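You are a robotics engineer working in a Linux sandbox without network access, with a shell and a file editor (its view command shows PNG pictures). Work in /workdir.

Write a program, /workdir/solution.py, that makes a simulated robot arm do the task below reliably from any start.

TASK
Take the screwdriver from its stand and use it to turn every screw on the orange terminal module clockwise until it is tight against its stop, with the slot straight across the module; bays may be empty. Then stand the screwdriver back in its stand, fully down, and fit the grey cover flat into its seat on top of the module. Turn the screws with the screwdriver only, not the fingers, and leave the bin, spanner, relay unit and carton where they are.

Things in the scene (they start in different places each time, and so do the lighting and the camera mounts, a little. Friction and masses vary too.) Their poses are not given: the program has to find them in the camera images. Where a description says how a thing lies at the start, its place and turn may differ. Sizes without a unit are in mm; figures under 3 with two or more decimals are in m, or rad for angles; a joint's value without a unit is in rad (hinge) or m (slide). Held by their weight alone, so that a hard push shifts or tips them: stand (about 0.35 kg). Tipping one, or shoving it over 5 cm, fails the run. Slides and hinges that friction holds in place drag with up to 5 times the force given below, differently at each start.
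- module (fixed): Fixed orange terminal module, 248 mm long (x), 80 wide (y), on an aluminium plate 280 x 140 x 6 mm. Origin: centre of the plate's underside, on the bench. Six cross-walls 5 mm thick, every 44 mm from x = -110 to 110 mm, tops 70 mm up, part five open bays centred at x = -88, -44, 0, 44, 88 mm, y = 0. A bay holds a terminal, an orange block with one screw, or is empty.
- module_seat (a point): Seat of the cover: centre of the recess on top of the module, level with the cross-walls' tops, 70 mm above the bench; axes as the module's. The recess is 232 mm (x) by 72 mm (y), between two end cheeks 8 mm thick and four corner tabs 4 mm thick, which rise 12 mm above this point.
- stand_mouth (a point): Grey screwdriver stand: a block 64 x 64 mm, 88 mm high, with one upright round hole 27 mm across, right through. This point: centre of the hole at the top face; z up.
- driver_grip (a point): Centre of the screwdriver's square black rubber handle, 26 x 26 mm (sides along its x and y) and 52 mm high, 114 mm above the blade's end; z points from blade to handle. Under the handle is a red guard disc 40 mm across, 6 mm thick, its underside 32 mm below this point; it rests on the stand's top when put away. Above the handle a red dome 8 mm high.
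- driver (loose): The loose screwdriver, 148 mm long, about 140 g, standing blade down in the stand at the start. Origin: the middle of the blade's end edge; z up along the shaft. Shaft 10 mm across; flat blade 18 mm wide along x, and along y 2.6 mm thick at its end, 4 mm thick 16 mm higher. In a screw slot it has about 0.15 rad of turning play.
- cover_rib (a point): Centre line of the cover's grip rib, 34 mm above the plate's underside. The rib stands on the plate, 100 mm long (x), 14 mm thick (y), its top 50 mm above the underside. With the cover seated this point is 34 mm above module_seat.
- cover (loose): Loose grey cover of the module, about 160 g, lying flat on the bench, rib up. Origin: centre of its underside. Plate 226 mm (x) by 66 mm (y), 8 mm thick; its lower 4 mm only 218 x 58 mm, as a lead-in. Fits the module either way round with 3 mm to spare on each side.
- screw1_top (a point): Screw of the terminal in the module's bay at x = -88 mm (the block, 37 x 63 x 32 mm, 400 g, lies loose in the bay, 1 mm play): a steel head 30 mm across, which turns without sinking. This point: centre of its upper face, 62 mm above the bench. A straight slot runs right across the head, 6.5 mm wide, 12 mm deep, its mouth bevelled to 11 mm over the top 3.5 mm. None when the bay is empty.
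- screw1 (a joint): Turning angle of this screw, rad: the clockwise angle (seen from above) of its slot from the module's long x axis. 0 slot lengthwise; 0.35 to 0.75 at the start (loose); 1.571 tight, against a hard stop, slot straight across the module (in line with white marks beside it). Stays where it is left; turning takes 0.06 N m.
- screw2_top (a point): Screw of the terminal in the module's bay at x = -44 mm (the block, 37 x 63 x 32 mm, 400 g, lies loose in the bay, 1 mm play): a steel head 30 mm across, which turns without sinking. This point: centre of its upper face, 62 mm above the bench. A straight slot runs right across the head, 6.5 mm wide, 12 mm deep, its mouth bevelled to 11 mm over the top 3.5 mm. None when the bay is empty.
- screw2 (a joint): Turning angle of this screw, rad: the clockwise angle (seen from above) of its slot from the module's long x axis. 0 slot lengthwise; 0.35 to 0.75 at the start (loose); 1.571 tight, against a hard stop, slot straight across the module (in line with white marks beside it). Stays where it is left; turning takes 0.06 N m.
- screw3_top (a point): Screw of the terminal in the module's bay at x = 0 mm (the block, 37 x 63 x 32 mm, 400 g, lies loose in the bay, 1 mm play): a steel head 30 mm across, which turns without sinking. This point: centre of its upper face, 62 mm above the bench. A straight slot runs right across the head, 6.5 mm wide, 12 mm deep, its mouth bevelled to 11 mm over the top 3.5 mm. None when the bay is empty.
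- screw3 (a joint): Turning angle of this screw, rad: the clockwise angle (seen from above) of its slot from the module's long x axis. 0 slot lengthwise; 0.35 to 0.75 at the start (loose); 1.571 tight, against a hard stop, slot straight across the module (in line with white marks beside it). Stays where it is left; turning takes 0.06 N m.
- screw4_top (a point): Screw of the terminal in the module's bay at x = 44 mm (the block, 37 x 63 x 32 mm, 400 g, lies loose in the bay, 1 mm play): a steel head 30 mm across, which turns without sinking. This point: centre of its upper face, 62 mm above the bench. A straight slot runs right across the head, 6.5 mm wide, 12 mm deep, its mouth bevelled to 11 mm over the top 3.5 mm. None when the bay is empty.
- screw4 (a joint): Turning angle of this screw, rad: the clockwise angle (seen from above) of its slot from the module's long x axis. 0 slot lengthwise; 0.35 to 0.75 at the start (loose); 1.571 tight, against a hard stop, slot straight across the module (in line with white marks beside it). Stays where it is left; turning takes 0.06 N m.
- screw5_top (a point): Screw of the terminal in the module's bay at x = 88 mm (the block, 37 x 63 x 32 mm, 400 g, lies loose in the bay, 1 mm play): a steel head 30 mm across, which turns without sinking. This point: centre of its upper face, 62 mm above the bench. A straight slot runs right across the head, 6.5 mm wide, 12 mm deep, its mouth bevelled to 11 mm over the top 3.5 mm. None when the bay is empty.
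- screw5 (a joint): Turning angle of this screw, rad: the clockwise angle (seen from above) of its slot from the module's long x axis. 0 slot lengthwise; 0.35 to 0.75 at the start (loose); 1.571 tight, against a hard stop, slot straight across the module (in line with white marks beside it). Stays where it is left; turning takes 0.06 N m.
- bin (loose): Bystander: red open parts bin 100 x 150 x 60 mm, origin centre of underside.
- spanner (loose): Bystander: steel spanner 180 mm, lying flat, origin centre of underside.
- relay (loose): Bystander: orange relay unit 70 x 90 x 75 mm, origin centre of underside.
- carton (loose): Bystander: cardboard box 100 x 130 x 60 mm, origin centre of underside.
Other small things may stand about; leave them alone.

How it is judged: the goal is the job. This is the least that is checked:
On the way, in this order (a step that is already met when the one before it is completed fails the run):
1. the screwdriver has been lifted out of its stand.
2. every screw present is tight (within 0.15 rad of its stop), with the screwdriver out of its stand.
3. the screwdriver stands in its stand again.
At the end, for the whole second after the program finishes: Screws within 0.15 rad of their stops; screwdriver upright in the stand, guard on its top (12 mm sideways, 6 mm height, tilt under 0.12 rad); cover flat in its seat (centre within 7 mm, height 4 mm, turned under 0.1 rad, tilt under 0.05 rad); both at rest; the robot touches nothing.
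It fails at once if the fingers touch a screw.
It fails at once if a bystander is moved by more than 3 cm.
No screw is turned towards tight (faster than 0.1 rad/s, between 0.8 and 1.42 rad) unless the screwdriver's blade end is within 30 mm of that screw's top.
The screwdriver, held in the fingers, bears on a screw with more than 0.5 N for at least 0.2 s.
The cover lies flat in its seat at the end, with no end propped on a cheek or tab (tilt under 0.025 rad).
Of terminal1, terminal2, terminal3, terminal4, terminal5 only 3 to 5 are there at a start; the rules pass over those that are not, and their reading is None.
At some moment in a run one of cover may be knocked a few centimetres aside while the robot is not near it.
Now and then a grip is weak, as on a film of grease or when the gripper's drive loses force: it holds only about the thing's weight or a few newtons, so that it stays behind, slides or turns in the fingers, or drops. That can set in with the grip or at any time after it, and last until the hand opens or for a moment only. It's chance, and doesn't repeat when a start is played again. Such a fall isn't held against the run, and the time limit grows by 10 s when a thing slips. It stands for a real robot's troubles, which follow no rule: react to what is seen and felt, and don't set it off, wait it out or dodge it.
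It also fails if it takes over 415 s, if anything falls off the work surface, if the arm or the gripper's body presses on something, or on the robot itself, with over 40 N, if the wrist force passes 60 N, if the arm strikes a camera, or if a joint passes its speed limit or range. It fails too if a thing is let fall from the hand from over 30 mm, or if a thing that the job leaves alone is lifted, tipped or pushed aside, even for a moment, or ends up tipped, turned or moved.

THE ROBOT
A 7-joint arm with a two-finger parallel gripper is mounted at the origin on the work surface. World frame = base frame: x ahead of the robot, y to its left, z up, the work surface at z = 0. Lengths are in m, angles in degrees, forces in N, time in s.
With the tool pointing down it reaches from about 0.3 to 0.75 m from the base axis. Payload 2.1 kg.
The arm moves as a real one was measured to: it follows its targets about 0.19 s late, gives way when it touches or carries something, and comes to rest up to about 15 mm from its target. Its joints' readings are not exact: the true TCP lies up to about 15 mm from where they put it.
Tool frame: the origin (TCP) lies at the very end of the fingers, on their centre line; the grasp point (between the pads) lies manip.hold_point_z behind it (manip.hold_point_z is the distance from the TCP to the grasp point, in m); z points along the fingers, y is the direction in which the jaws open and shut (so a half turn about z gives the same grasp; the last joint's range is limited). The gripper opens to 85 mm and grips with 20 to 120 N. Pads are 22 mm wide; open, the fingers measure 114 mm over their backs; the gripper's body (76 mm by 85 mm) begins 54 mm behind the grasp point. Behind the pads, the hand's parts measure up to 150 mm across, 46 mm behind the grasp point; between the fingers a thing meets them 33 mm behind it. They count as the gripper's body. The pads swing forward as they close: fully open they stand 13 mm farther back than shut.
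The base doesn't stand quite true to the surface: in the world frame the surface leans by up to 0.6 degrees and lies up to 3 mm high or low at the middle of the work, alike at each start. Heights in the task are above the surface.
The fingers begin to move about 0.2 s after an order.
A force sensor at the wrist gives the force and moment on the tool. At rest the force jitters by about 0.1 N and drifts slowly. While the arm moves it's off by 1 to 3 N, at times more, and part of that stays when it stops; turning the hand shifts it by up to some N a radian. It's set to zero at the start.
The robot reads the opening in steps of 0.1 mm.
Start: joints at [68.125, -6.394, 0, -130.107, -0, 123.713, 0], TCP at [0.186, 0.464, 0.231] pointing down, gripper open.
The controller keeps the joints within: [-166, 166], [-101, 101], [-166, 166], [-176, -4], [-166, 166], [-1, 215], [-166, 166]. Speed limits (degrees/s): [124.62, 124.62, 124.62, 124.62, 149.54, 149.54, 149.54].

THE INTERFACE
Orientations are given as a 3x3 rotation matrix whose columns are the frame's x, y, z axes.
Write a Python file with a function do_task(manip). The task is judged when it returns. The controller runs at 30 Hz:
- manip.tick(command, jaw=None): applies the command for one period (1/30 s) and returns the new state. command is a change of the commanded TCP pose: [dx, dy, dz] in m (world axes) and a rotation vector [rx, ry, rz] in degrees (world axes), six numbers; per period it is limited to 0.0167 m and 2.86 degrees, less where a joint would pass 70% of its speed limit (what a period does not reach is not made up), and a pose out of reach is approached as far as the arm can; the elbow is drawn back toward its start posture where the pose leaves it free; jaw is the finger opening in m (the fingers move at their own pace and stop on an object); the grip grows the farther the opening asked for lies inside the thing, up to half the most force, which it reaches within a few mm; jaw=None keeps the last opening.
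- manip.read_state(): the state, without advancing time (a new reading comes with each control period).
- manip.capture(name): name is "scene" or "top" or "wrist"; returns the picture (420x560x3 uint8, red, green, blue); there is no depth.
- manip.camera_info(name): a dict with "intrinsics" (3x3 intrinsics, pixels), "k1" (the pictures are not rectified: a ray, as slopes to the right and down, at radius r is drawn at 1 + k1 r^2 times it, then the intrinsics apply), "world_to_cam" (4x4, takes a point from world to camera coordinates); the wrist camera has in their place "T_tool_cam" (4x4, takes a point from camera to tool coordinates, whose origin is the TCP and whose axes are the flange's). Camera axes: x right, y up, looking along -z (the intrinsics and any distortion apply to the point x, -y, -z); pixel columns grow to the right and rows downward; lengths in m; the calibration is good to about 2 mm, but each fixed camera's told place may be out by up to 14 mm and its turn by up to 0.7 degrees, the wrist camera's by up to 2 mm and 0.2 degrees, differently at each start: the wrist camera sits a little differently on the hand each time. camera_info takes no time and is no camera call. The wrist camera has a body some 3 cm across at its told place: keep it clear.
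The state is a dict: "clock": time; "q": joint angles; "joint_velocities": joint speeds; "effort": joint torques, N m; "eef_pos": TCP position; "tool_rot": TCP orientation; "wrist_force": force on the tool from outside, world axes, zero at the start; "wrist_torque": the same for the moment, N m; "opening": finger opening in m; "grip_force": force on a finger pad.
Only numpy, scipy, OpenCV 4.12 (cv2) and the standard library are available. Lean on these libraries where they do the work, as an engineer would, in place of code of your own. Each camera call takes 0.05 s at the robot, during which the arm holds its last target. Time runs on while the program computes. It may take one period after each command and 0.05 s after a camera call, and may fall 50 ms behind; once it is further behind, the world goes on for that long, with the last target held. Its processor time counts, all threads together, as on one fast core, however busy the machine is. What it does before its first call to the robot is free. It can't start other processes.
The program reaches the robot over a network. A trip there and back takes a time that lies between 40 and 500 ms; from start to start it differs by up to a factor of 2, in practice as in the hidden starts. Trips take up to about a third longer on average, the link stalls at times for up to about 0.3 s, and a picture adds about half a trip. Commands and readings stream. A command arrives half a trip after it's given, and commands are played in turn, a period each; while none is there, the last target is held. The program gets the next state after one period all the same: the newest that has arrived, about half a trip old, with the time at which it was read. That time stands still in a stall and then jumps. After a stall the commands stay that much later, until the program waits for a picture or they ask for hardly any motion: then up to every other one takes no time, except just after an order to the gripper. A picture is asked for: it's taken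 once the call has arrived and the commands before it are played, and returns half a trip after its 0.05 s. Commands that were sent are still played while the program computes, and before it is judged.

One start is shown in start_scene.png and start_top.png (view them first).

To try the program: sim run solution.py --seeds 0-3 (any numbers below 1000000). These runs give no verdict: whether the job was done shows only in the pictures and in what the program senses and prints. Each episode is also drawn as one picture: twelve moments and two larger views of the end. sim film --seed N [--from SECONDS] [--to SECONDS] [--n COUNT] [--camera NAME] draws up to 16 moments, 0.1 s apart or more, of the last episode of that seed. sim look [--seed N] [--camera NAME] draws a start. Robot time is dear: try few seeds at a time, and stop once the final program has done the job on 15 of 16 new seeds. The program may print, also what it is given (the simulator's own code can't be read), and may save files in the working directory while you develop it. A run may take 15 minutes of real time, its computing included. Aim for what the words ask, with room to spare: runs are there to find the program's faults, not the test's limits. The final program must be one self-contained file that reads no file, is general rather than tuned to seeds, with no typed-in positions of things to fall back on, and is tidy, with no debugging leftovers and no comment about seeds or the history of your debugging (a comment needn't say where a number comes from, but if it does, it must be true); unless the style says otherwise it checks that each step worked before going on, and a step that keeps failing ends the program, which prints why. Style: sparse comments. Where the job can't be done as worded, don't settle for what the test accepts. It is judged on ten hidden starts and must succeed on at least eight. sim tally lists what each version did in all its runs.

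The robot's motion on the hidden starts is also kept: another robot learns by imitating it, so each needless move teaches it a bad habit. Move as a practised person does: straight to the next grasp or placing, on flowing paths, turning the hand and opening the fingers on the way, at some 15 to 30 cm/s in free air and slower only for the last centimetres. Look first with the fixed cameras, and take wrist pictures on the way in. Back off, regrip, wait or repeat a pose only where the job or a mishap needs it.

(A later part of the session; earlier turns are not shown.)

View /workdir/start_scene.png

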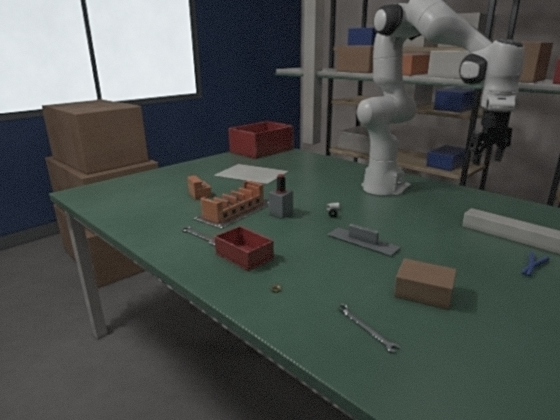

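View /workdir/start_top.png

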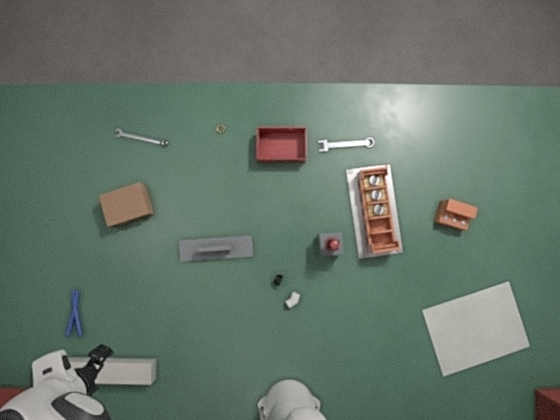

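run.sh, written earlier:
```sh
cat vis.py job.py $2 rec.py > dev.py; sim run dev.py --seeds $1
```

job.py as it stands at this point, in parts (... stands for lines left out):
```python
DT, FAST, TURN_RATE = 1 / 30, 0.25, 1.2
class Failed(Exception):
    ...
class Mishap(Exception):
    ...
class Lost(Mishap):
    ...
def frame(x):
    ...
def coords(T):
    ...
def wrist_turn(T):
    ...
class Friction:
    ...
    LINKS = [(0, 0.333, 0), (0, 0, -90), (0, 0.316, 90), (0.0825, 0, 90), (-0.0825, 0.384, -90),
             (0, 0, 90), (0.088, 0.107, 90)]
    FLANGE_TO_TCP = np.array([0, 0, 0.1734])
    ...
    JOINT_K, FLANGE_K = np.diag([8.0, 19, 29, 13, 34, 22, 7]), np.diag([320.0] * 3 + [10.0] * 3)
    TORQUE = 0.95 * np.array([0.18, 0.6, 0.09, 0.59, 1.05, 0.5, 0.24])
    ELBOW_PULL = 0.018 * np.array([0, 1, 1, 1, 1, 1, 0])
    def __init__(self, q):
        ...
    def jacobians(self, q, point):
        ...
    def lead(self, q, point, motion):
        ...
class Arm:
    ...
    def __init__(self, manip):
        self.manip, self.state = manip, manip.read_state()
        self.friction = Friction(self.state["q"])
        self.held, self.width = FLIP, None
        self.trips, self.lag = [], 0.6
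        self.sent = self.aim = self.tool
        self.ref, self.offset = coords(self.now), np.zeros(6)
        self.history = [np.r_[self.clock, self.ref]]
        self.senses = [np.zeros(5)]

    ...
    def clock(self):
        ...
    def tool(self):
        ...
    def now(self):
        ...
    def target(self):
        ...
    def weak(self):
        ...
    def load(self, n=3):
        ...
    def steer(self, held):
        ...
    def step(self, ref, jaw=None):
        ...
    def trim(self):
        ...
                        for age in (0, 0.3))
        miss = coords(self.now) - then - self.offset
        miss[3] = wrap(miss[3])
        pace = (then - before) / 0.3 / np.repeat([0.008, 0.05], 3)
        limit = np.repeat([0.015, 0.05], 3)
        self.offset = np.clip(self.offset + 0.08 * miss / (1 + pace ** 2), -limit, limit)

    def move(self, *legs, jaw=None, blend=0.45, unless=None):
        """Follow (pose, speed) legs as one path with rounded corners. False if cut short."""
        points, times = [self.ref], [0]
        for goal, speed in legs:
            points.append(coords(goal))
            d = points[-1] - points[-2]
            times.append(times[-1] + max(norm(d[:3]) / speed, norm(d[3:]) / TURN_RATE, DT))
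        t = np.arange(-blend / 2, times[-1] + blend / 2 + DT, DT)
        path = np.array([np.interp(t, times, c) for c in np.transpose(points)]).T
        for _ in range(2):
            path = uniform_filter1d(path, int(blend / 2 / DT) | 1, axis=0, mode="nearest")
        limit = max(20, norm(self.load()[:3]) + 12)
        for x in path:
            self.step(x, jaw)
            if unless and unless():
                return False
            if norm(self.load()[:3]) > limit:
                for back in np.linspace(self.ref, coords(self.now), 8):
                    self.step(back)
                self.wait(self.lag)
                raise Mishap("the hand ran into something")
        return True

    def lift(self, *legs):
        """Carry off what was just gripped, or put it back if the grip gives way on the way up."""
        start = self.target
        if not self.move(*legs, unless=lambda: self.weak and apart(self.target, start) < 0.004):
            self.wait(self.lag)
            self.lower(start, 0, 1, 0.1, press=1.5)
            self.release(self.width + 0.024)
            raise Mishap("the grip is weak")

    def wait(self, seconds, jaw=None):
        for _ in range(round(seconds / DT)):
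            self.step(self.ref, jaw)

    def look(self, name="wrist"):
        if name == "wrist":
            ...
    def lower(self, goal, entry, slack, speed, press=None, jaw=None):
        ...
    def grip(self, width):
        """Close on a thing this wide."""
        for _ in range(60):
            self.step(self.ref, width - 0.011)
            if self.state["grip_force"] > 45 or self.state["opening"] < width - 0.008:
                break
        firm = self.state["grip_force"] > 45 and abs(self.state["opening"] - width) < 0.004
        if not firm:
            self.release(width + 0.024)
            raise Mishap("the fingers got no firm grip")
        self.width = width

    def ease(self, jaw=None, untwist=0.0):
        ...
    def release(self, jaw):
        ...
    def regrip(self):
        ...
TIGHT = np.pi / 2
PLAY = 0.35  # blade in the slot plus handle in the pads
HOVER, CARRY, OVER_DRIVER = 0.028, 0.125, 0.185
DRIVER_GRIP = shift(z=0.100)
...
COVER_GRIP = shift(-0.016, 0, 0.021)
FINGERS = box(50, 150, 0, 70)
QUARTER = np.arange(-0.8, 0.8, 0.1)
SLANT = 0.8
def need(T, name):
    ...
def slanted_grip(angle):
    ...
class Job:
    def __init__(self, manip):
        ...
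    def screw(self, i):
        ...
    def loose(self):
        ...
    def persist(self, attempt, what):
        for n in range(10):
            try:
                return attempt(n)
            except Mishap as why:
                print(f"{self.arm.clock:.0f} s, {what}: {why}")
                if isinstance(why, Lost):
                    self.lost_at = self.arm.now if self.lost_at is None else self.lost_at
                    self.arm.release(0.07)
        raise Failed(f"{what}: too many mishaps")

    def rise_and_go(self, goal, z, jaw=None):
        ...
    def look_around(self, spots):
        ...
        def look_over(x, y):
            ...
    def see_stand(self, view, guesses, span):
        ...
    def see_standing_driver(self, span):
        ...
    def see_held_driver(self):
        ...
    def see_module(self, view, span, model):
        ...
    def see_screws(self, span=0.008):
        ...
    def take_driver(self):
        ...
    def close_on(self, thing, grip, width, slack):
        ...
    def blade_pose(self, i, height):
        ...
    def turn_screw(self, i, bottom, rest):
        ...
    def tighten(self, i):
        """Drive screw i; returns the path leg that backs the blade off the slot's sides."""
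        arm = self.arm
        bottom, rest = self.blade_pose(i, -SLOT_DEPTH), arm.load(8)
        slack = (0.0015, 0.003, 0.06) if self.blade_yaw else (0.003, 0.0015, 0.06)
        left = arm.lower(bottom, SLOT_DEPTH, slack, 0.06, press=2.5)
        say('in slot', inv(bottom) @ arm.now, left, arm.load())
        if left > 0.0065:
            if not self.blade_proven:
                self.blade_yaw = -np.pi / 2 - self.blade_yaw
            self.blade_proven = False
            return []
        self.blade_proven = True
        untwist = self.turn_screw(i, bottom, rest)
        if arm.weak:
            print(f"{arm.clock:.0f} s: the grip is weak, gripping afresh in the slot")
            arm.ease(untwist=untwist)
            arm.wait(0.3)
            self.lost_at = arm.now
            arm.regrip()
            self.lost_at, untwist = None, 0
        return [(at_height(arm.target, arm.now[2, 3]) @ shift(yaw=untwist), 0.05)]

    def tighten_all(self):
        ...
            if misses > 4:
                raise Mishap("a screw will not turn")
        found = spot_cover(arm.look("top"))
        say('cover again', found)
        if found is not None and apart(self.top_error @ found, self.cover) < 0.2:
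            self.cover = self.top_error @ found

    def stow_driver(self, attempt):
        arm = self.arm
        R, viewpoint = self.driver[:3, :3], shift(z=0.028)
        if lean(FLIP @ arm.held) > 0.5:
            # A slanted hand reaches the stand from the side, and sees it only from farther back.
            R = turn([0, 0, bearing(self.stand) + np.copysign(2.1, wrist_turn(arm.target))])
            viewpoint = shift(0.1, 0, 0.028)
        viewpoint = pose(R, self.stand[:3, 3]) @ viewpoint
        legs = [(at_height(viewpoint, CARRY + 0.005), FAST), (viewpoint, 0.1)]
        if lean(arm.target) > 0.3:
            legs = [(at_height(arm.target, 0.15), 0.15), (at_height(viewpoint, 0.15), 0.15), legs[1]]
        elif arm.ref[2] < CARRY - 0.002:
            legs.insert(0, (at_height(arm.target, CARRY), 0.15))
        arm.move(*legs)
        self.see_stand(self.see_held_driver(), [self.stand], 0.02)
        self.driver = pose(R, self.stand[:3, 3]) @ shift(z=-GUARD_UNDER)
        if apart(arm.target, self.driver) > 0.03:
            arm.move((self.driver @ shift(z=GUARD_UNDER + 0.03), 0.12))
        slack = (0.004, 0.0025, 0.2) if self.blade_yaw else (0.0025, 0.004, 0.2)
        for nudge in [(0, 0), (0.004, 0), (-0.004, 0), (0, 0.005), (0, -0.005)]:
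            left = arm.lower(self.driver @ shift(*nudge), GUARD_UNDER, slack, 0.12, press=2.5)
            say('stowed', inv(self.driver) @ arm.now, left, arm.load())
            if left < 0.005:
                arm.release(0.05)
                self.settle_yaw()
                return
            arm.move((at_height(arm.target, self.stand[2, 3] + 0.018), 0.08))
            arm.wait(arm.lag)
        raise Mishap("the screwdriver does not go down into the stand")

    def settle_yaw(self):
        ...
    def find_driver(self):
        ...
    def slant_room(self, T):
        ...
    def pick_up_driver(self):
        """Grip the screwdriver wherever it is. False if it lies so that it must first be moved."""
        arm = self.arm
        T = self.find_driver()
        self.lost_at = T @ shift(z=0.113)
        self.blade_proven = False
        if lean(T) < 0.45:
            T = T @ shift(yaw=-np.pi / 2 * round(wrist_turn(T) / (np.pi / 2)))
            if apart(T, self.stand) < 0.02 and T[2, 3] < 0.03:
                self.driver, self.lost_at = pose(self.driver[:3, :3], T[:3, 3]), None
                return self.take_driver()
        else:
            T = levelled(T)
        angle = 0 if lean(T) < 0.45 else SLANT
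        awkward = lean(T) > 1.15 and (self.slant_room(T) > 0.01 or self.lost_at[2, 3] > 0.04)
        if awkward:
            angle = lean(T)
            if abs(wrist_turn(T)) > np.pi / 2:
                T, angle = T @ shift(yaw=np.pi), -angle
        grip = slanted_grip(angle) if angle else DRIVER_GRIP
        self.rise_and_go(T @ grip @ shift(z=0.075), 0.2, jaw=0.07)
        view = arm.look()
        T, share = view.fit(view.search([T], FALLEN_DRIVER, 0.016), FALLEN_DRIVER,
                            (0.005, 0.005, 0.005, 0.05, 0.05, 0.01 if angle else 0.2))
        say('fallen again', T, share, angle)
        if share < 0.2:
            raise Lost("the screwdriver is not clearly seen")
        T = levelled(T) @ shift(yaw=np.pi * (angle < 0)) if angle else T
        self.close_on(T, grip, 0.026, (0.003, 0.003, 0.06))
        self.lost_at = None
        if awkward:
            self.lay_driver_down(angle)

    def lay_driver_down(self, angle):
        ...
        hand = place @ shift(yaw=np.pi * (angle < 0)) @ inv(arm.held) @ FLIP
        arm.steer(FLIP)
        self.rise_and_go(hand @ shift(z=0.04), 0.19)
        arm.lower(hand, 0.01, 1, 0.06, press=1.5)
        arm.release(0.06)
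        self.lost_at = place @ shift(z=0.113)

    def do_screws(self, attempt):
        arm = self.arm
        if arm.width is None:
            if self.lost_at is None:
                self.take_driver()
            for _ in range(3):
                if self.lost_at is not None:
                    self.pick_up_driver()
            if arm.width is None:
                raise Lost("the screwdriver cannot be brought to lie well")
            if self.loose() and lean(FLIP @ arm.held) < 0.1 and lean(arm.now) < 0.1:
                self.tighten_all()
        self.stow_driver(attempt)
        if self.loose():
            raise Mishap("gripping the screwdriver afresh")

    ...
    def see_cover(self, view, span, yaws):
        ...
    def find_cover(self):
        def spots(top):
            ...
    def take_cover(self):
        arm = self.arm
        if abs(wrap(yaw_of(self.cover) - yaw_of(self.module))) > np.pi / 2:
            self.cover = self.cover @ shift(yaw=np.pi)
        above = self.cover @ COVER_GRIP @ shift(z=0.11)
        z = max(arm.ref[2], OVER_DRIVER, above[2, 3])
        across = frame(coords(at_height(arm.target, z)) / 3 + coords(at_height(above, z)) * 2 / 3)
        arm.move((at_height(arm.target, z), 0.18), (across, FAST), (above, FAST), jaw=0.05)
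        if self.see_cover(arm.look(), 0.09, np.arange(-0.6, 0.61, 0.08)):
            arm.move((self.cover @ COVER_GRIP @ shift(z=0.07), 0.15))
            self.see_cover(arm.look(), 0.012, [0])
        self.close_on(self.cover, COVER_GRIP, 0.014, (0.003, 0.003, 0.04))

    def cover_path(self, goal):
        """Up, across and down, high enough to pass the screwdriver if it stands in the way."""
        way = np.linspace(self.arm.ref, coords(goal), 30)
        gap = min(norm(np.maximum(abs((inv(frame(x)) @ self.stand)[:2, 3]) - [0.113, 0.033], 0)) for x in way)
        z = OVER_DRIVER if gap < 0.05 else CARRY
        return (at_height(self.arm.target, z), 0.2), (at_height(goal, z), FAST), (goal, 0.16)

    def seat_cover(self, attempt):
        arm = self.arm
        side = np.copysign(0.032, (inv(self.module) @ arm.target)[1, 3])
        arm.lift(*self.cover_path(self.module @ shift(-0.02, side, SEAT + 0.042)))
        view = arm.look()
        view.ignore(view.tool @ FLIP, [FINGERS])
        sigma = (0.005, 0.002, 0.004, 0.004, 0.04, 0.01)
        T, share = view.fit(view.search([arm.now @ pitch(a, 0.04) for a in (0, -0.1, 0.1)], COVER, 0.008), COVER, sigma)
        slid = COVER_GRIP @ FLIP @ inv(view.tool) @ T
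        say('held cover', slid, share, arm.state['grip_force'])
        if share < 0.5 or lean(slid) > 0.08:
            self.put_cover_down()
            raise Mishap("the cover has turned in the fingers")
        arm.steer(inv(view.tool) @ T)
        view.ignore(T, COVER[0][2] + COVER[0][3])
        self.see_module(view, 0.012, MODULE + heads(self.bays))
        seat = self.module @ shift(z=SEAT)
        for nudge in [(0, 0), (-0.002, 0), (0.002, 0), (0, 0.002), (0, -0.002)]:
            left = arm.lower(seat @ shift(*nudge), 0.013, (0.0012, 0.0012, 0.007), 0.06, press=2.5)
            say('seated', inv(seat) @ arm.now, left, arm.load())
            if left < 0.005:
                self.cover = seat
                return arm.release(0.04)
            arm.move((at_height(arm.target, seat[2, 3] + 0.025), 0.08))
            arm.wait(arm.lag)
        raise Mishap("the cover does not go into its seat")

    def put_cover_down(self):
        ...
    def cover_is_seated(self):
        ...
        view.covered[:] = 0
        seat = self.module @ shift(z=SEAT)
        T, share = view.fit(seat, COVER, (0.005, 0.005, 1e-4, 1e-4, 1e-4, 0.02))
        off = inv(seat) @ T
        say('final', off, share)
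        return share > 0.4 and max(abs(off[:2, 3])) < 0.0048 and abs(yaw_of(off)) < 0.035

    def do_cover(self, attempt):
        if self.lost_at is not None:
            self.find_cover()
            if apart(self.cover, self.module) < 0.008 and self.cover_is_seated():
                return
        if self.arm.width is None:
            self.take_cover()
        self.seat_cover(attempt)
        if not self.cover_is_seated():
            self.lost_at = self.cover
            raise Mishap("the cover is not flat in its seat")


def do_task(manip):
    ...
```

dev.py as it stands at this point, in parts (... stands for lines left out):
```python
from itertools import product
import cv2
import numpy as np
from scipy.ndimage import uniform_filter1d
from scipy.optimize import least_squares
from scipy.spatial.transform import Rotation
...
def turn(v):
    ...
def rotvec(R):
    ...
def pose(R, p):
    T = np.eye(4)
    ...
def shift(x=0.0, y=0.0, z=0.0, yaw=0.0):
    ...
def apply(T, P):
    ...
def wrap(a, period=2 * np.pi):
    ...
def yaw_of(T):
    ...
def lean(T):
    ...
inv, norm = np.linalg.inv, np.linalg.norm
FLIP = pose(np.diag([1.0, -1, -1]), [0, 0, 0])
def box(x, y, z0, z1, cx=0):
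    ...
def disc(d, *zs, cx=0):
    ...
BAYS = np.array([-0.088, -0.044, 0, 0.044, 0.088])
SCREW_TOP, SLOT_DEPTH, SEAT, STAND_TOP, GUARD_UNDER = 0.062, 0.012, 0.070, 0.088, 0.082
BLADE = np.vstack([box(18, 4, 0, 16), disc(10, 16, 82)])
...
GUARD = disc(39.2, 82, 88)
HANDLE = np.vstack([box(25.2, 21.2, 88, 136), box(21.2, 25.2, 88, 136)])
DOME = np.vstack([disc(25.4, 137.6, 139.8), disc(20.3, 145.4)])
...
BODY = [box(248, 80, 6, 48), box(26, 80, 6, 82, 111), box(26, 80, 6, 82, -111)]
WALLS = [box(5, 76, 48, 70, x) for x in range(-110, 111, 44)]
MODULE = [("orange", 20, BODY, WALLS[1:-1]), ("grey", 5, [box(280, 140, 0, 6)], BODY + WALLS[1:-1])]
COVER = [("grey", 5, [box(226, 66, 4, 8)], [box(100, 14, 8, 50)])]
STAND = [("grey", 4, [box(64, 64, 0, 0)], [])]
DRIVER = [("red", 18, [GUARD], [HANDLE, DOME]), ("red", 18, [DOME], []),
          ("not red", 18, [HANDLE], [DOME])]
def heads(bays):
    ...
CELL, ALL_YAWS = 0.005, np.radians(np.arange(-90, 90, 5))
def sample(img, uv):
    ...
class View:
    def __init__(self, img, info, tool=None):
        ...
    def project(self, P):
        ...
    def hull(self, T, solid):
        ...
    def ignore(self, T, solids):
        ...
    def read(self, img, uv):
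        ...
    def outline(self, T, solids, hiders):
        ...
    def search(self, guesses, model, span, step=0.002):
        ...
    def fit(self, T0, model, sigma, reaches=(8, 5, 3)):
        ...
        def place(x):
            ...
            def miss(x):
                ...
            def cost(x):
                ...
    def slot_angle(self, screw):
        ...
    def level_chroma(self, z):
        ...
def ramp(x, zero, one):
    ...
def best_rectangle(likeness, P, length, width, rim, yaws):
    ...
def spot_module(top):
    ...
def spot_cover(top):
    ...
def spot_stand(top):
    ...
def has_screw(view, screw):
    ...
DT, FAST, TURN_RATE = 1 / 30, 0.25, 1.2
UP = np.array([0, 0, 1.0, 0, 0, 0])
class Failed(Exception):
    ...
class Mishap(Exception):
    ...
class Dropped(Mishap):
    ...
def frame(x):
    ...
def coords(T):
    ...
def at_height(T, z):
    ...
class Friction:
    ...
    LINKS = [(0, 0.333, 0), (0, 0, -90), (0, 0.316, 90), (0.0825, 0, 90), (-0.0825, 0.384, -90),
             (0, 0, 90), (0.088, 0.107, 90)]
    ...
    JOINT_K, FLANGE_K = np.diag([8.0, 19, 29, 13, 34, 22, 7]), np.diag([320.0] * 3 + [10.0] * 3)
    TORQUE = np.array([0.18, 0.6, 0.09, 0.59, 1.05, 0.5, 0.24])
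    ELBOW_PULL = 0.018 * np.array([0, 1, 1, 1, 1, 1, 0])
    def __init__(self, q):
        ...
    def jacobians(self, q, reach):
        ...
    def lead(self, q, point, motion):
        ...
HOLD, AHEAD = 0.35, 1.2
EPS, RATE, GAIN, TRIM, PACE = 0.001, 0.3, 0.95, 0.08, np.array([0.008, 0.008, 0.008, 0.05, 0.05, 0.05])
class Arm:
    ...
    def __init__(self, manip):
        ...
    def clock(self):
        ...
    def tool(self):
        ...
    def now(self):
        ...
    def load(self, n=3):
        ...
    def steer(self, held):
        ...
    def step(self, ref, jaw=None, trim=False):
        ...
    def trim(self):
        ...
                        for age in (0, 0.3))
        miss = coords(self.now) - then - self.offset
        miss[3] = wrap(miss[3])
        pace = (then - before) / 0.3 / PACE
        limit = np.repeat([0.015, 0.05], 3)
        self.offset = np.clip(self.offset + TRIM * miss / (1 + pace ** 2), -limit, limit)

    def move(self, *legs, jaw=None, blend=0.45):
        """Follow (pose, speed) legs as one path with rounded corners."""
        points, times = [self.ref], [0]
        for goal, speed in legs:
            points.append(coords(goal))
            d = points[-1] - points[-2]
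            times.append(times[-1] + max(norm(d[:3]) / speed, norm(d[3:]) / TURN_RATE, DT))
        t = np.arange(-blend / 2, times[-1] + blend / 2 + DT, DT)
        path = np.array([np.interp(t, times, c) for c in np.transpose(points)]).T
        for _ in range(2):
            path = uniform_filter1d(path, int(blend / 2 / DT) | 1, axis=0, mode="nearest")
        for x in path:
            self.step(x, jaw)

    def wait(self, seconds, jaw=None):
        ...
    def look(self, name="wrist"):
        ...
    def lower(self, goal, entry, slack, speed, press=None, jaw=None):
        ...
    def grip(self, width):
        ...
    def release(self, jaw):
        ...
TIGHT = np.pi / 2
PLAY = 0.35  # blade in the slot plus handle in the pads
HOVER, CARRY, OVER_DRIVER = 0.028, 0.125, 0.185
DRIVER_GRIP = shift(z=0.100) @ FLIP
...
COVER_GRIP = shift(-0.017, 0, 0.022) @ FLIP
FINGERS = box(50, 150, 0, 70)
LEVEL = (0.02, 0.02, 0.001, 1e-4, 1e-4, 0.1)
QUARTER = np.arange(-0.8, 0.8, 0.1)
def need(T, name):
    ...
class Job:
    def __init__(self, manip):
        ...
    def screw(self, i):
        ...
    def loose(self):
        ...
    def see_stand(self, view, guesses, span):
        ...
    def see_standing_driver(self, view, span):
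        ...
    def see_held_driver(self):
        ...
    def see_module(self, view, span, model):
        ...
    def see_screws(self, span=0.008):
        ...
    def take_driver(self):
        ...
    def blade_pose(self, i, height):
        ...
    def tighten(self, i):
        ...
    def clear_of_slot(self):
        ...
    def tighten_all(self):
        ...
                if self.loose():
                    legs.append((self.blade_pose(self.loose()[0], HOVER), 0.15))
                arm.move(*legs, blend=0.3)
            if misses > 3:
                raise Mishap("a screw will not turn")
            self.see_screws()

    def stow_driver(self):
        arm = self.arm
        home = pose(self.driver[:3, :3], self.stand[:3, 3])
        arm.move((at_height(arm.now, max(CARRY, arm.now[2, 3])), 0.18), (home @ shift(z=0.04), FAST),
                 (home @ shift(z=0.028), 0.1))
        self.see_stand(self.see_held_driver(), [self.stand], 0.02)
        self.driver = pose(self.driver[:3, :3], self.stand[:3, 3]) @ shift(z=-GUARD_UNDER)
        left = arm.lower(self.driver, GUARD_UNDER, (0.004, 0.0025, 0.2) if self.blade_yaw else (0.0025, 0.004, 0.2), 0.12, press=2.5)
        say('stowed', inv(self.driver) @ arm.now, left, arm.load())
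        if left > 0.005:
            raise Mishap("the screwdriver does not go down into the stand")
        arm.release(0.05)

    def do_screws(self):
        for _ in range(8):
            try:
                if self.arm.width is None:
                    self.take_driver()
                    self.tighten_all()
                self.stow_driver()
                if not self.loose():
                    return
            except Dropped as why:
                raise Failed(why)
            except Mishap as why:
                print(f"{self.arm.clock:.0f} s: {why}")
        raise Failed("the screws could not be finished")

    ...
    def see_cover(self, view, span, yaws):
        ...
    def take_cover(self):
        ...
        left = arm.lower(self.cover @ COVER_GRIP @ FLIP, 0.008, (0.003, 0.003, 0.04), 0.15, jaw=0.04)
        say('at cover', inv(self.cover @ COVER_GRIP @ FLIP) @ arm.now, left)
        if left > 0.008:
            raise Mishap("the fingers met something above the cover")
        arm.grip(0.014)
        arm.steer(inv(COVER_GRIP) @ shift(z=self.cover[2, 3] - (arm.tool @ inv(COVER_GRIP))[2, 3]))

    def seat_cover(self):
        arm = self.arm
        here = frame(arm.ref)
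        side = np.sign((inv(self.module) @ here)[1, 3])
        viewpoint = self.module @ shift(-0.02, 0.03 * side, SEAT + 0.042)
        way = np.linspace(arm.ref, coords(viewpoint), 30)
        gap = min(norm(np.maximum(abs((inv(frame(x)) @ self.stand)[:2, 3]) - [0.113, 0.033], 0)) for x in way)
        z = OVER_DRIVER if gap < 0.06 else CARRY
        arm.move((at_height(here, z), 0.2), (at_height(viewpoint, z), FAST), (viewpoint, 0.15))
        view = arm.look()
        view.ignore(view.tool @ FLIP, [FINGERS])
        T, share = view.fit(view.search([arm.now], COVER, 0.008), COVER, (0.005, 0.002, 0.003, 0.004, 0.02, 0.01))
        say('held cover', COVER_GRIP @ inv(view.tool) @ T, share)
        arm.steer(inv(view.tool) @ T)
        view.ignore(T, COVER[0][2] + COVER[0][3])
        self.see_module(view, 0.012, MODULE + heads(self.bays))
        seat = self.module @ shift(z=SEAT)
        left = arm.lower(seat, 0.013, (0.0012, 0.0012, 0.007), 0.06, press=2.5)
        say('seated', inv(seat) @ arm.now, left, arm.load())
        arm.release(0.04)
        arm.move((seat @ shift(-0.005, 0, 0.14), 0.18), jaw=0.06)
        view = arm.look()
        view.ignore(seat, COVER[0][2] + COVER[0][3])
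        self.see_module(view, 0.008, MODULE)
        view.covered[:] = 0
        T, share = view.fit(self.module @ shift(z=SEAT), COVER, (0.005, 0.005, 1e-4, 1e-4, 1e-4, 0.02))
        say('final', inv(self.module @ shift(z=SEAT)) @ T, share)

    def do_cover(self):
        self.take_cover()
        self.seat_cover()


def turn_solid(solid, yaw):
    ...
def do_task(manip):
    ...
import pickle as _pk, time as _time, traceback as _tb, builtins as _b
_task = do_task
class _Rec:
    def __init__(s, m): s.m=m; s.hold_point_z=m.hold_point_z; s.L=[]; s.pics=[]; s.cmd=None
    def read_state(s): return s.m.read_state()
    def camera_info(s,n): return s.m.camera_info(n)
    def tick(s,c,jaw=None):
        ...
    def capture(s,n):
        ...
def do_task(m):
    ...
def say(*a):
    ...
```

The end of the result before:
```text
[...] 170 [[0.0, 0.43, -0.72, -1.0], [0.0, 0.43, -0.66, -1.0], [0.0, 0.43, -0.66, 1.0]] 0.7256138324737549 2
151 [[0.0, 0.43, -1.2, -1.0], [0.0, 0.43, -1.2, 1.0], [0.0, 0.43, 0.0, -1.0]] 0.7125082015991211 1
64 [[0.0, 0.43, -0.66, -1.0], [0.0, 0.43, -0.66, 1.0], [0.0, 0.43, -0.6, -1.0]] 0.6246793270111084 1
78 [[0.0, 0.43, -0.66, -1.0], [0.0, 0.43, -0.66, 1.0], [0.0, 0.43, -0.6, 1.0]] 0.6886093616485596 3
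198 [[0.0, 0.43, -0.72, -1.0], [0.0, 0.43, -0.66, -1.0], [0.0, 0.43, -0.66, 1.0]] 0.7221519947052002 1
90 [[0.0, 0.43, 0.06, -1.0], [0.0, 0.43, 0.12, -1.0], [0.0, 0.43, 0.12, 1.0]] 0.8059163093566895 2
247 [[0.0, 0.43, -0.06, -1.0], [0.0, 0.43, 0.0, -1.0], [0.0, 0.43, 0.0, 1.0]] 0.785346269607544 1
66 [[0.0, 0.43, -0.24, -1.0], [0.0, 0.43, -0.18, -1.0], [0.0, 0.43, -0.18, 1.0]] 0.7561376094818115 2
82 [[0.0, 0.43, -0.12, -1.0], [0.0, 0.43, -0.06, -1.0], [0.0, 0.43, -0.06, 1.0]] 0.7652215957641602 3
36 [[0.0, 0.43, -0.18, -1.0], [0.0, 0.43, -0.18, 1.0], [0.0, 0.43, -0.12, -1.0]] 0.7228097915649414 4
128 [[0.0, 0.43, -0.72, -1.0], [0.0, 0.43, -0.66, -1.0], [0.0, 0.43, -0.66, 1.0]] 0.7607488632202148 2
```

```bash
cd /workdir; python3 - <<'E'
s=open('job.py').read()
a=s.index("    def lift(self");b=s.index("    def wait(self")
s=s[:a]+s[b:]
s=s.replace('''blend=0.45, unless=None):
        """Follow (pose, speed) legs as one path with rounded corners. False if cut short."""''','''blend=0.45):
        """Follow (pose, speed) legs as one path with rounded corners.
        A thing just gripped is put back if the grip gives way as it is lifted."""''')
s=s.replace('''            if unless and unless():
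                return False
''','''            if taken_at is not None and self.weak and apart(self.target, taken_at) < 0.004:
                self.wait(self.lag)
                self.lower(taken_at, 0, 1, 0.1, press=1.5)
                self.release(self.width + 0.024)
                raise Mishap("the grip is weak")
''').replace('''                raise Mishap("the hand ran into something")
        return True
''','''                raise Mishap("the hand ran into something")
''').replace('''        limit = max(20,''','''        taken_at, self.fresh_grip = self.target if self.fresh_grip else None, False
        limit = max(20,''').replace("self.held, self.width = FLIP, None","self.held, self.width, self.fresh_grip = FLIP, None, False").replace("        self.width = width\n","        self.width, self.fresh_grip = width, True\n").replace("arm.lift(","arm.move(")
s=s.replace('''            self.lost_at = arm.now
            arm.regrip()
            self.lost_at, untwist = None, 0
''','''            arm.regrip()
            untwist = 0
''').replace('''            if self.lost_at is None:
                self.take_driver()
''','''            if self.lost_at is None and self.top_error is not None and apart(arm.target, self.stand) > 0.06:
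                self.lost_at = arm.now
            if self.lost_at is None:
                self.take_driver()
''')
s=s.replace('''        above = self.cover @ COVER_GRIP @ shift(z=0.11)
''','''        if norm((self.cover @ COVER_GRIP - arm.target)[:3, 3]) < 0.012:
            return self.close_on(self.cover, COVER_GRIP, 0.014, (0.003, 0.003, 0.04))
        above = self.cover @ COVER_GRIP @ shift(z=0.11)
''')
s=s.replace("def stow_driver(self, attempt)","def stow_driver(self)").replace("self.stow_driver(attempt)","self.stow_driver()").replace("seat_cover(self, attempt)","seat_cover(self)").replace("seat_cover(attempt)","seat_cover()").replace("do_screws(self, attempt)","do_screws(self)").replace("do_cover(self, attempt)","do_cover(self)").replace("for n in range(10):","for _ in range(10):").replace("attempt(n)","attempt()")
s=s.replace("False if it lies so that it must first be moved.","If it lies awkwardly, only move it to a better place.")
open('job.py','w').write(s)
E
sh run.sh 6-9
```

```text
seed 6: ran (96.02 s, 1.56 s of it while the program computed)
  peaks (forces smoothed over 0.04 s; joint_speed as a share of its limit): {'wrist_N': 10.26, 'joint_speed': 0.56}
  printed:
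      0.5 survey [0, 1, 3, 4] {0: 0.58, 1: 0.72, 3: 0.7, 4: 0.5} 0.5117 [462.  205.5] [565.  15.] [ 645.5 -161. ]
      4.1 stand [578.4  12.8  93.7][ -0.  -0. -11.] 1
      4.1 driver [579.   13.1  11.6][ -0.1  -0.1 -31.8] 0.7549
      5.7 stand [577.8  10.5  94. ][ -0.2  -0.1 -11.9] 1
      5.8 driver [578.5  10.1  11.7][ -0.2  -0.2 -30.4] 0.7099
      7.4 at grip [-0.3 -0.1  2.2][ 0.   0.1 -0.1] 0.002168
     11.2 held [ -1.2   1.8 -97.5][-0.1 -0.8 -0. ] 0.5683 59.49
     11.2 module [481.9 204.7   5. ][-0.1 -0.1 -3.1] 0.6047
     11.2 angles [56. 72. 70. 50.]
     14.0 in slot [0.5 0.6 1.8][ 0.2 -0.1  0.1] 0.001798 [-0.5 -1.2  1.6  0. ]
     16.2 turned [-2.5 -0.1 -1.8][ -0.1   0.3 -78.8] 0.1368 0.2011 [-1.6 -1.3  4.6 37.2]
     18.9 held [  4.8   1.6 -92.8][-0.1 -3.8  0.1] 0.516 59.34
     18.9 module [480.7 205.2   3.7][-0.3 -0.9 -2.1] 0.7782
     18.9 angles [160.  74.  70.  50.]
     21.1 in slot [-0.2  0.2  3.8][ 0.1 -0.   0. ] 0.003785 [-0.7 -1.6  1.9  0. ]
     23.4 turned [-2.2  0.1  0.2][ -0.1   0.7 -70.3] 0.1947 0.3158 [-2.1 -0.2  5.1 47.2]
     26.1 held [  7.1   1.6 -88.1][-0.1 -5.2  0.2] 0.5233 59.1
     26.2 module [480.  201.9   2.5][-0.6 -1.  -2.5] 0.7842
     26.2 angles [160. 162.  70.  50.]
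    26 s, screws: the screwdriver is slipping in the fingers
     28.3 held [  7.    1.6 -88. ][-0.2 -5.2  0.3] 0.5233 59.08
     28.3 stand [578.9  10.1  93.2][ -0.2  -0.1 -11.3] 1
     31.6 stowed [ 0.5 -0.1  1.6][-0.1 -0.   0. ] 0.001636 [-1.1 -0.6  2.3  0. ]
    32 s, screws: gripping the screwdriver afresh
     32.8 stand [576.6  11.5  93.1][ -0.2  -0.2 -11.2] 0.7815
     32.8 driver [580.2   9.3  11.8][ -0.4  -0.5 -49.9] 0.5775
     32.8 at grip [  2.   -0.8 -10.2][-0.3  5.4 19.3] -0.01022
     36.4 held [  8.    1.7 -88.9][-0.1 -6.1  0.1] 0.5417 54.48
     36.4 module [481.  202.1   3.4][-0.7 -1.2 -3.1] 0.8119
     36.4 angles [162. 162.  70.  50.]
    36 s, screws: the screwdriver is slipping in the fingers
     38.5 held [  8.    1.5 -89.1][-0.2 -6.1  0.2] 0.5053 54.49
     38.5 stand [579.2   8.5  93.1][ -0.2  -0.2 -11.5] 1
     42.1 stowed [0.8 0.7 1.2][ 0.1 -0.1 -0. ] 0.001204 [-0.7 -0.5  1.4  0. ]
    43 s, screws: gripping the screwdriver afresh
     43.2 stand [577.1  10.7  93.2][-0.6  0.2 78.6] 0.8393
     43.3 driver [581.5   7.4  12.4][-0.7 -0.3 19.7] 0.5615
     43.3 at grip [-0.6 -2.3 -9.8][  4.    5.1 -69.7] -0.009834
     47.6 held [  8.1   2.1 -90.1][-0.1 -6.5  0.1] 0.5579 58.88
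     47.7 module [478.1 203.2   3.3][-0.6 -1.3 -3. ] 0.5924
     47.7 angles [160. 160.  70.  50.]
     50.1 in slot [ 0.5 -0.9 14.4][-0.3 -0.3  0. ] 0.0144 [-1.9 -0.4  7.4 -0. ]
     51.6 held [  8.    2.1 -90.1][-0.1 -6.5  0.1] 0.5737 58.89
     51.6 module [476.9 203.7   2.6][-0.5 -1.2 -3. ] 0.8354
     51.6 angles [160. 162.  70.  50.]
     54.1 in slot [ 1.6 -1.1 15.2][-0.1 -0.2 -0. ] 0.01524 [-1.3 -0.4  6.6 -0. ]
     56.8 held [  8.    1.4 -89.4][-0.2 -6.7  0.3] 0.5526 58.9
     56.9 module [479.1 201.5   2.7][-0.7 -1.3 -3.5] 0.805
     56.9 angles [162. 162.  70.  50.]
    57 s, screws: the screwdriver is slipping in the fingers
     59.2 held [  8.1   1.6 -90. ][-0.3 -6.6  0.3] 0.6105 58.88
     59.2 stand [577.4  10.5  93.1][-0.6  0.2 78.7] 1
     62.9 stowed [ 0.7 -0.3  1.7][ 0.  -0.1  0.1] 0.001719 [-0.5 -0.1  1.7 -0. ]
    63 s, screws: gripping the screwdriver afresh
     64.0 stand [575.9  12.5  93.5][ -0.6  -0.5 -11.2] 0.8165
     64.0 driver [579.7   9.4  13.2][-1.  -0.5 18.4] 0.6614
     64.0 at grip [ 3.2 -2.  -8.8][0.6 6.6 1.1] -0.008773
     66.8 held [  7.4   1.3 -91.7][-0.5 -6.8  0. ] 0.6223 58.8
     66.8 stand [577.3   9.5  93.3][ -0.6  -0.5 -11.3] 1
     70.7 stowed [0.9 0.5 1.4][-0.1 -0.   0. ] 0.00143 [-0.5 -0.3  1.7 -0. ]
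    71 s, screws: gripping the screwdriver afresh
     72.0 stand [576.   12.5  93.7][ -0.8  -0.7 -11.2] 0.8056
     72.0 driver [579.9   9.2  13.3][-1.1 -0.5 21.4] 0.7473
     72.0 at grip [ 4.  -2.5 -7.8][ 0.6  6.7 -2.9] -0.007773
     74.9 held [  7.    1.8 -92.4][-0.2 -7.   0.1] 0.6304 53.95
     74.9 stand [577.3  10.   93.7][ -0.8  -0.7 -11.2] 0.98
     78.5 stowed [1.1 1.1 1.5][ 0.  -0.1  0. ] 0.001484 [-0.4 -0.2  1.6 -0. ]
    79 s, screws: gripping the screwdriver afresh
     79.7 stand [576.1  12.5  93.6][ -0.9  -0.8 -11.2] 0.8505
     79.7 driver [579.8  10.   13.4][-1.2 -0.6 20.2] 0.6757
     79.7 at grip [ 5.2 -2.4 -6.3][0.1 6.9 1.1] -0.006271
     82.6 held [  6.2   1.9 -93.7][-0.1 -7.2  0.1] 0.6503 58.87
     82.6 stand [577.2   9.9  93.7][ -0.9  -0.8 -11.3] 0.9804
     86.2 stowed [0.9 0.6 1.8][-0. -0. -0.] 0.001838 [-0.6 -0.   1.4 -0. ]
    87 s, screws: gripping the screwdriver afresh
     87.3 stand [576.1  12.4  93.7][ -1.   -0.9 -11.2] 0.8692
     87.3 driver [579.7   9.4  13.5][-1.2 -0.6 22.5] 0.7527
     87.3 at grip [ 6.3 -2.8 -4.6][ 0.2  7.  -2.4] -0.004586
     90.2 held [  5.2   1.8 -95.6][-0.1 -7.2  0.1] 0.6575 58.87
     90.2 stand [577.   10.   93.5][ -1.   -0.9 -11.1] 1
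     93.9 stowed [1.  0.8 2. ][ 0. -0.  0.] 0.002037 [-0.7 -0.1  1.8 -0. ]
    94 s, screws: gripping the screwdriver afresh
    Stopped: screws: too many mishaps
    log 5007
seed 7: ran (56.17 s, 0.99 s of it while the program computed)
  peaks (forces smoothed over 0.04 s; joint_speed as a share of its limit): {'wrist_N': 5.78, 'joint_speed': 0.43}
  printed:
      0.5 survey [0, 2, 4] {0: 0.62, 2: 0.5, 4: 0.66} 0.5033 [ 466.8 -233.7] [625. -90.] [649.9 183. ]
      4.5 stand [ 632.3 -100.9   94.4][-0.  -0.  -5.5] 1
      4.5 driver [ 632.9 -100.8   12.3][-0.2  0.1 16.4] 0.7282
      5.9 stand [ 630.6 -102.1   94. ][-0.2  0.  -5.1] 1
      6.0 driver [ 631.  -102.    12.4][-0.5  0.1 16.9] 0.6641
      7.7 at grip [-0.3 -0.1  2.8][-0.   0.1  0.1] 0.002817
     11.4 held [  0.2   0.2 -99.1][-0.3 -0.5  0.2] 0.4917 58.75
     11.4 module [ 469.2 -244.4    4.2][-0.9  0.1 -6.2] 0.6117
     11.4 angles [62. 50. 66.]
     13.7 in slot [0.1 0.1 0.5][ 0. -0. -0.] 0.0004545 [-0.7 -0.4  2.9  0. ]
     15.8 turned [ 1.3 -4.7  0.6][ -0.1  -0.3 -74.6] 0.1267 0.1979 [-0.8 -0.6  5.6 36.9]
     18.4 held [ -0.   -0.1 -98.6][-0.4 -0.5  0.3] 0.489 58.78
     18.5 module [ 469.3 -246.     2.4][-1.3 -0.  -5.3] 0.8373
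     18.5 angles [160.  52.  66.]
     20.3 in slot [0.  0.7 3.1][ 0.  -0.1 -0. ] 0.003055 [-0.7 -0.1  2.8 -0. ]
     22.5 turned [ 0.5 -4.2  3.1][  0.   -0.1 -81.1] 0.1287 0.1617 [-2.4 -1.1  6.1 34.8]
     25.0 held [ -0.   -0.1 -99.1][-0.4 -0.4  0.3] 0.489 58.79
     25.1 module [ 470.7 -248.1    2.4][-1.6 -0.5 -5.8] 0.8209
     25.1 angles [160. 162.  66.]
     27.0 in slot [-0.4  1.   2.1][ 0.1 -0.   0.1] 0.00211 [-1.1  0.   2.3 -0. ]
     29.1 turned [ 0.8 -5.5  2.3][ -0.3  -0.3 -73.2] 0.1347 0.2316 [-1.8  0.3  5.9 40.1]
     30.9 held [ -0.   -0.  -99.5][-0.4 -0.3  0.4] 0.5278 58.81
     30.9 module [ 468.  -249.3    4.4][-1.8 -0.7 -6.4] 0.5853
     30.9 angles [162. 162. 162.]
     31.4 cover again [596.9 200.6   0.1][ 0.  -0.  60.1]
     34.4 held [  0.   -0.2 -97.5][-0.5 -0.7  0.5] 0.4945 58.79
     34.4 stand [ 631.3 -105.5   94.4][-0.2  0.  -5.3] 0.9792
     37.8 stowed [ 0.9 -0.1  1. ][ 0.  -0.1 -0. ] 0.001005 [-0.6  0.1  1.6  0. ]
     41.3 cover [608.8 195.2   6.8][-0.1 -0.1 60.1] 0.9271
     43.6 at grip [ 1.3 -1.1  2. ][ 0.1 -0.  -0.2] 0.002013
     48.8 held cover [ 0.1  0.2 -2.3][-0.  -1.6  0.2] 0.9872 59.32
     48.9 module [ 469.9 -241.7    4.7][-1.1 -0.9 -6. ] 0.9884
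     52.5 seated [ 1.3 -0.2  1.5][ 0.  -0.3 -0.1] 0.001501 [-1.7 -0.2  1.3  0. ]
     54.7 module [ 468.3 -245.7    5.5][-1.3 -0.8 -6.4] 0.729
     54.8 final [ 3.2  0.5 -0. ][-0.  -0.  -0.1] 0.6614
    Done: screws tight, screwdriver in its stand, cover seated.
    log 1752
seed 8: ran (83.93 s, 1.44 s of it while the program computed)
  peaks (forces smoothed over 0.04 s; joint_speed as a share of its limit): {'wrist_N': 6.82, 'joint_speed': 0.47}
  printed:
      0.6 survey [0, 2, 3, 4] {0: 0.54, 2: 0.68, 3: 0.36, 4: 0.74} 0.645 [549.6 290.4] [ 580. -120.] [ 499.7 -298.8]
      5.0 stand [ 589.  -123.1   93.6][-0.  -0.  -7.2] 1
      5.0 driver [ 589.6 -123.1   11.5][ -0.2  -0.1 -19.8] 0.7767
      6.6 stand [ 586.8 -125.2   93.5][-0.2 -0.1 -8. ] 1
      6.7 driver [ 587.7 -125.7   11. ][ -0.3  -0.2 -27.6] 0.6094
      8.6 at grip [-0.3 -0.6  3. ][-0.2  0.   0.2] 0.002978
     13.2 held [  0.4   0.6 -98. ][ 0.  -0.9  0.1] 0.5246 45.54
     13.2 module [568.9 293.6   4.6][-0.1 -0.2  6.5] 0.5783
     13.2 angles [52. 68. 36. 74.]
     16.5 in slot [ 0.4 -0.1  1.4][-0.1  0.1  0. ] 0.001446 [-0.9  0.7  1.5 -0. ]
     18.9 turned [-3.3 -0.3 -2.1][ -0.4   0.2 -80.5] 0.1654 0.1682 [-0.5 -0.8  4.  33.2]
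     21.7 held [  5.2   0.7 -93.2][-0.  -3.5  0.1] 0.5241 44.89
     21.8 module [567.4 292.1   3.1][-0.3 -0.6  7.1] 0.8788
     21.8 angles [160.  70.  36.  74.]
     24.0 in slot [-0.4 -0.1  2.9][-0.1 -0.   0. ] 0.002931 [-0.5  0.4  2.4  0. ]
     26.3 turned [-3.   1.7  0.1][ -0.1   0.6 -72.5] 0.1867 0.2571 [-0.4 -0.3  4.4 43.6]
     29.4 held [  7.5   0.4 -88.9][-0.1 -5.1  0.1] 0.4948 44.97
     29.5 module [567.9 291.5   2.9][-0.4 -1.   6.7] 0.8247
     29.5 angles [160. 160.  32.  74.]
    29 s, screws: the screwdriver is slipping in the fingers
     32.8 held [  7.3   0.4 -87.7][-0.  -5.3  0.1] 0.4456 44.96
     32.8 stand [ 587.3 -126.2   93.3][-0.2 -0.1 -7.3] 1
     36.7 stowed [0.3 0.5 1.3][ 0.1  0.  -0.1] 0.001276 [-0.6  1.2  0.7  0. ]
    37 s, screws: gripping the screwdriver afresh
     38.0 stand [ 586.3 -124.2   92.7][-0.3 -0.2 -7.5] 0.7815
     38.0 driver [ 589.4 -127.    10.9][ -0.6  -0.4 -33.1] 0.5707
     38.0 at grip [ 1.3 -0.7 -9.3][0.1 5.3 5.4] -0.009317
     42.9 held [  7.8   0.4 -90.1][-0.1 -5.9  0. ] 0.5316 58.82
     42.9 module [568.6 290.1   3.4][-0.4 -1.2  6.1] 0.8394
     42.9 angles [160. 160.  38.  74.]
     46.2 in slot [0.6 0.7 2.2][0. 0. 0.] 0.00223 [-0.1  0.8  1.6  0. ]
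     48.5 turned [-1.4 -5.1  3.2][ -0.6   0.1 -88. ] 0.1448 0.2635 [-1.3 -2.   6.7 42.1]
     51.2 held [  8.1   0.4 -90.2][-0.1 -6.   0.1] 0.6053 58.97
     51.2 module [569.2 289.2   1.9][-0.6 -1.3  6.6] 0.776
     51.2 angles [160. 160. 160.  74.]
     53.4 in slot [ 0.2 -0.3  2.7][-0.  -0.   0.1] 0.002734 [-0.5  0.9  3.6  0. ]
     55.5 turned [-0.7 -4.6  3.8][ -0.5   0.  -67.7] 0.1434 0.2279 [-2.  -1.9  6.2 40. ]
     57.4 held [  8.1   0.2 -89.7][-0.2 -6.1  0.1] 0.5842 58.98
     57.5 module [568.4 285.8   4.1][-0.9 -1.6  6.3] 0.6958
     57.5 angles [160. 160. 160. 160.]
     58.2 cover again [ 522.7 -263.5    0.2][ -0.   -0.  -48.8]
     61.3 held [  7.7   0.1 -89.9][-0.3 -5.9  0.1] 0.5183 58.98
     61.3 stand [ 587.2 -126.5   92.9][-0.3 -0.2 -7.5] 1
     65.0 stowed [-0.1  0.7  0.6][0.1 0.1 0. ] 0.0005598 [-0.4  1.5  1.1 -0. ]
     68.0 cover [ 531.7 -268.6    7.1][ -0.2  -0.3 -48.9] 0.9791
     70.5 at grip [-1.  -1.3  3.6][-0.2  0.   0. ] 0.003567
     75.9 held cover [-3.8  0.6 -6.2][-0.  -1.   0.2] 0.561 62.08
     76.0 module [565.1 295.1   4.9][-0.6 -1.8  6.4] 0.7358
     80.0 seated [0.4 0.2 1.3][0.1 0.1 0. ] 0.001321 [-1.2 -0.1  2.5  0. ]
     82.4 module [567.9 292.3   7. ][-0.2 -1.6  6.3] 0.9423
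     82.4 final [-1.9  1.8  0. ][-0.  -0.  -0.2] 0.6737
    Done: screws tight, screwdriver in its stand, cover seated.
    log 2108
seed 9: ran (77.01 s, 1.62 s of it while the program computed)
  peaks (forces smoothed over 0.04 s; joint_speed as a share of its limit): {'wrist_N': 5.64, 'joint_speed': 0.43}
  printed:
      0.5 survey [0, 1, 2, 3, 4] {0: 0.36, 1: 0.38, 2: 0.74, 3: 0.4, 4: 0.46} 0.5283 [ 524.  -308.2] [615.  25.] [518.2 276.6]
      4.2 stand [614.5  16.1  95.9][ -0.   -0.  -11.4] 1
      4.2 driver [615.3  16.4  13.3][ -0.1  -0.1 -22.3] 0.5631
      5.7 stand [614.   13.5  95.1][ -0.1  -0.1 -11.7] 0.9885
      5.7 driver [615.3  13.2  12. ][ -0.3  -0.2 -18.5] 0.6875
      7.4 at grip [-0.2 -0.4  2.5][-0.1  0.1 -0.1] 0.002485
     11.7 held [ -0.2   2.8 -99.5][ 0.  -0.5  0.1] 0.3536 58.88
     11.8 module [ 513.5 -325.7    6.1][-1.2 -0.1  6.2] 0.601
     11.8 angles [38. 38. 74. 40. 46.]
     15.5 in slot [ 0.7  0.8 -2. ][ 0.  -0.1 -0. ] -0.001983 [-0.8  0.5  1.4  0. ]
     17.8 turned [ 3.4 -3.4 -2.1][ -0.   -0.7 -87.4] 0.1081 0.09452 [-0.2  0.6  5.8 26.9]
     20.6 held [ -0.4   2.6 -97.8][ 0.1 -0.9  0.1] 0.3736 58.93
     20.7 module [ 513.6 -325.7    4.2][-1.4  0.1  7. ] 0.7893
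     20.8 angles [160.  40.  74.  40.  46.]
     23.4 in slot [0.6 1.3 1.4][ 0.1 -0.1  0. ] 0.001425 [-1.1 -0.1  1.3  0. ]
     25.7 turned [ 2.9 -2.7  1.5][ -0.1  -0.5 -88.2] 0.1413 0.1774 [-0.5 -0.3  4.9 33.3]
     28.2 held [ -1.    2.3 -99. ][-0.  -0.4  0.2] 0.511 58.94
     28.3 module [ 515.2 -326.8    4.5][-1.6 -0.1  6.9] 0.7517
     28.3 angles [160. 160.  74.  40.  46.]
     31.4 in slot [ 0.1 -0.2  0.2][ 0.1 -0.  -0. ] 0.0001862 [-1.2  0.2  0.8  0. ]
     33.5 turned [ 3.4 -2.9  0.3][  0.2  -0.3 -69.3] 0.1507 0.223 [-0.3  0.1  4.5 37.6]
     36.2 held [ -0.8   2.5 -99.1][-0.  -0.4  0.4] 0.478 58.94
     36.3 module [ 515.3 -327.2    5.5][-2.  -0.1  6.7] 0.7143
     36.4 angles [160. 160. 160.  40.  46.]
     39.0 in slot [ 0.8  0.5 -0.7][ 0.1 -0.2  0. ] -0.0007258 [-0.8 -0.1  0.9  0. ]
     41.4 turned [ 3.1 -5.  -0.6][ -0.2  -0.7 -87.2] 0.1487 0.1221 [-0.8 -0.3  6.3 28.2]
     44.2 held [ -0.9   2.4 -99.2][-0.  -0.3  0.6] 0.4917 58.94
     44.3 module [ 516.4 -327.6    5. ][-2.  -0.1  6.7] 0.7133
     44.4 angles [160. 160. 160. 160.  46.]
     47.0 in slot [ 0.6 -0.4 -0.2][-0.  -0.1 -0. ] -0.0001721 [-0.9 -0.2  0.6  0. ]
     49.2 turned [ 2.5 -5.3  0.1][ -0.1  -0.6 -83.3] 0.1167 0.08873 [ 0.  -0.4  6.1 26.6]
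     51.0 held [ -0.8   1.5 -98.5][-0.3 -0.6  0.7] 0.5275 58.94
     51.0 module [ 515.9 -330.1    5.8][-1.8 -0.5  6.2] 0.5367
     51.1 angles [162. 160. 158. 160. 160.]
     51.6 cover again [487.  240.8   0.2][ 0.  -0.  20.6]
     54.2 held [ -0.7   2.  -98.8][-0.2 -0.5  0.8] 0.456 58.95
     54.2 stand [615.1   8.9  95.4][ -0.1  -0.1 -11.6] 1
     57.9 stowed [ 0.3  0.8 -2. ][0.1 0.  0. ] -0.001963 [-0.9 -0.4 -0.2  0. ]
     61.4 cover [487.2 230.4   7.8][-0.  -0.1 21.7] 0.8796
     63.8 at grip [0.4 0.5 4.4][ 0.2 -0.   0.1] 0.004378
     69.1 held cover [-6.1  2.  -5.6][-0.  -1.6  0. ] 0.8554 62.68
     69.2 module [ 514.2 -323.4    6.8][-2.  -0.6  6.4] 0.7396
     73.3 seated [ 0.9 -0.9 -1.6][-0.1 -0.1 -0. ] -0.001597 [-1.1 -0.3  1.5  0. ]
     75.5 module [ 512.2 -327.     6.7][-1.8  0.2  6.1] 0.7468
     75.6 final [ 2.  -1.5  0. ][-0. -0. -0.] 0.6508
    Done: screws tight, screwdriver in its stand, cover seated.
    log 6206
seed 6 drawn, picture: /workdir/pics/film_29_6.png
seed 7 drawn, picture: /workdir/pics/film_29_7.png
seed 8 drawn, picture: /workdir/pics/film_29_8.png
seed 9 drawn, picture: /workdir/pics/film_29_9.png
4 run
```

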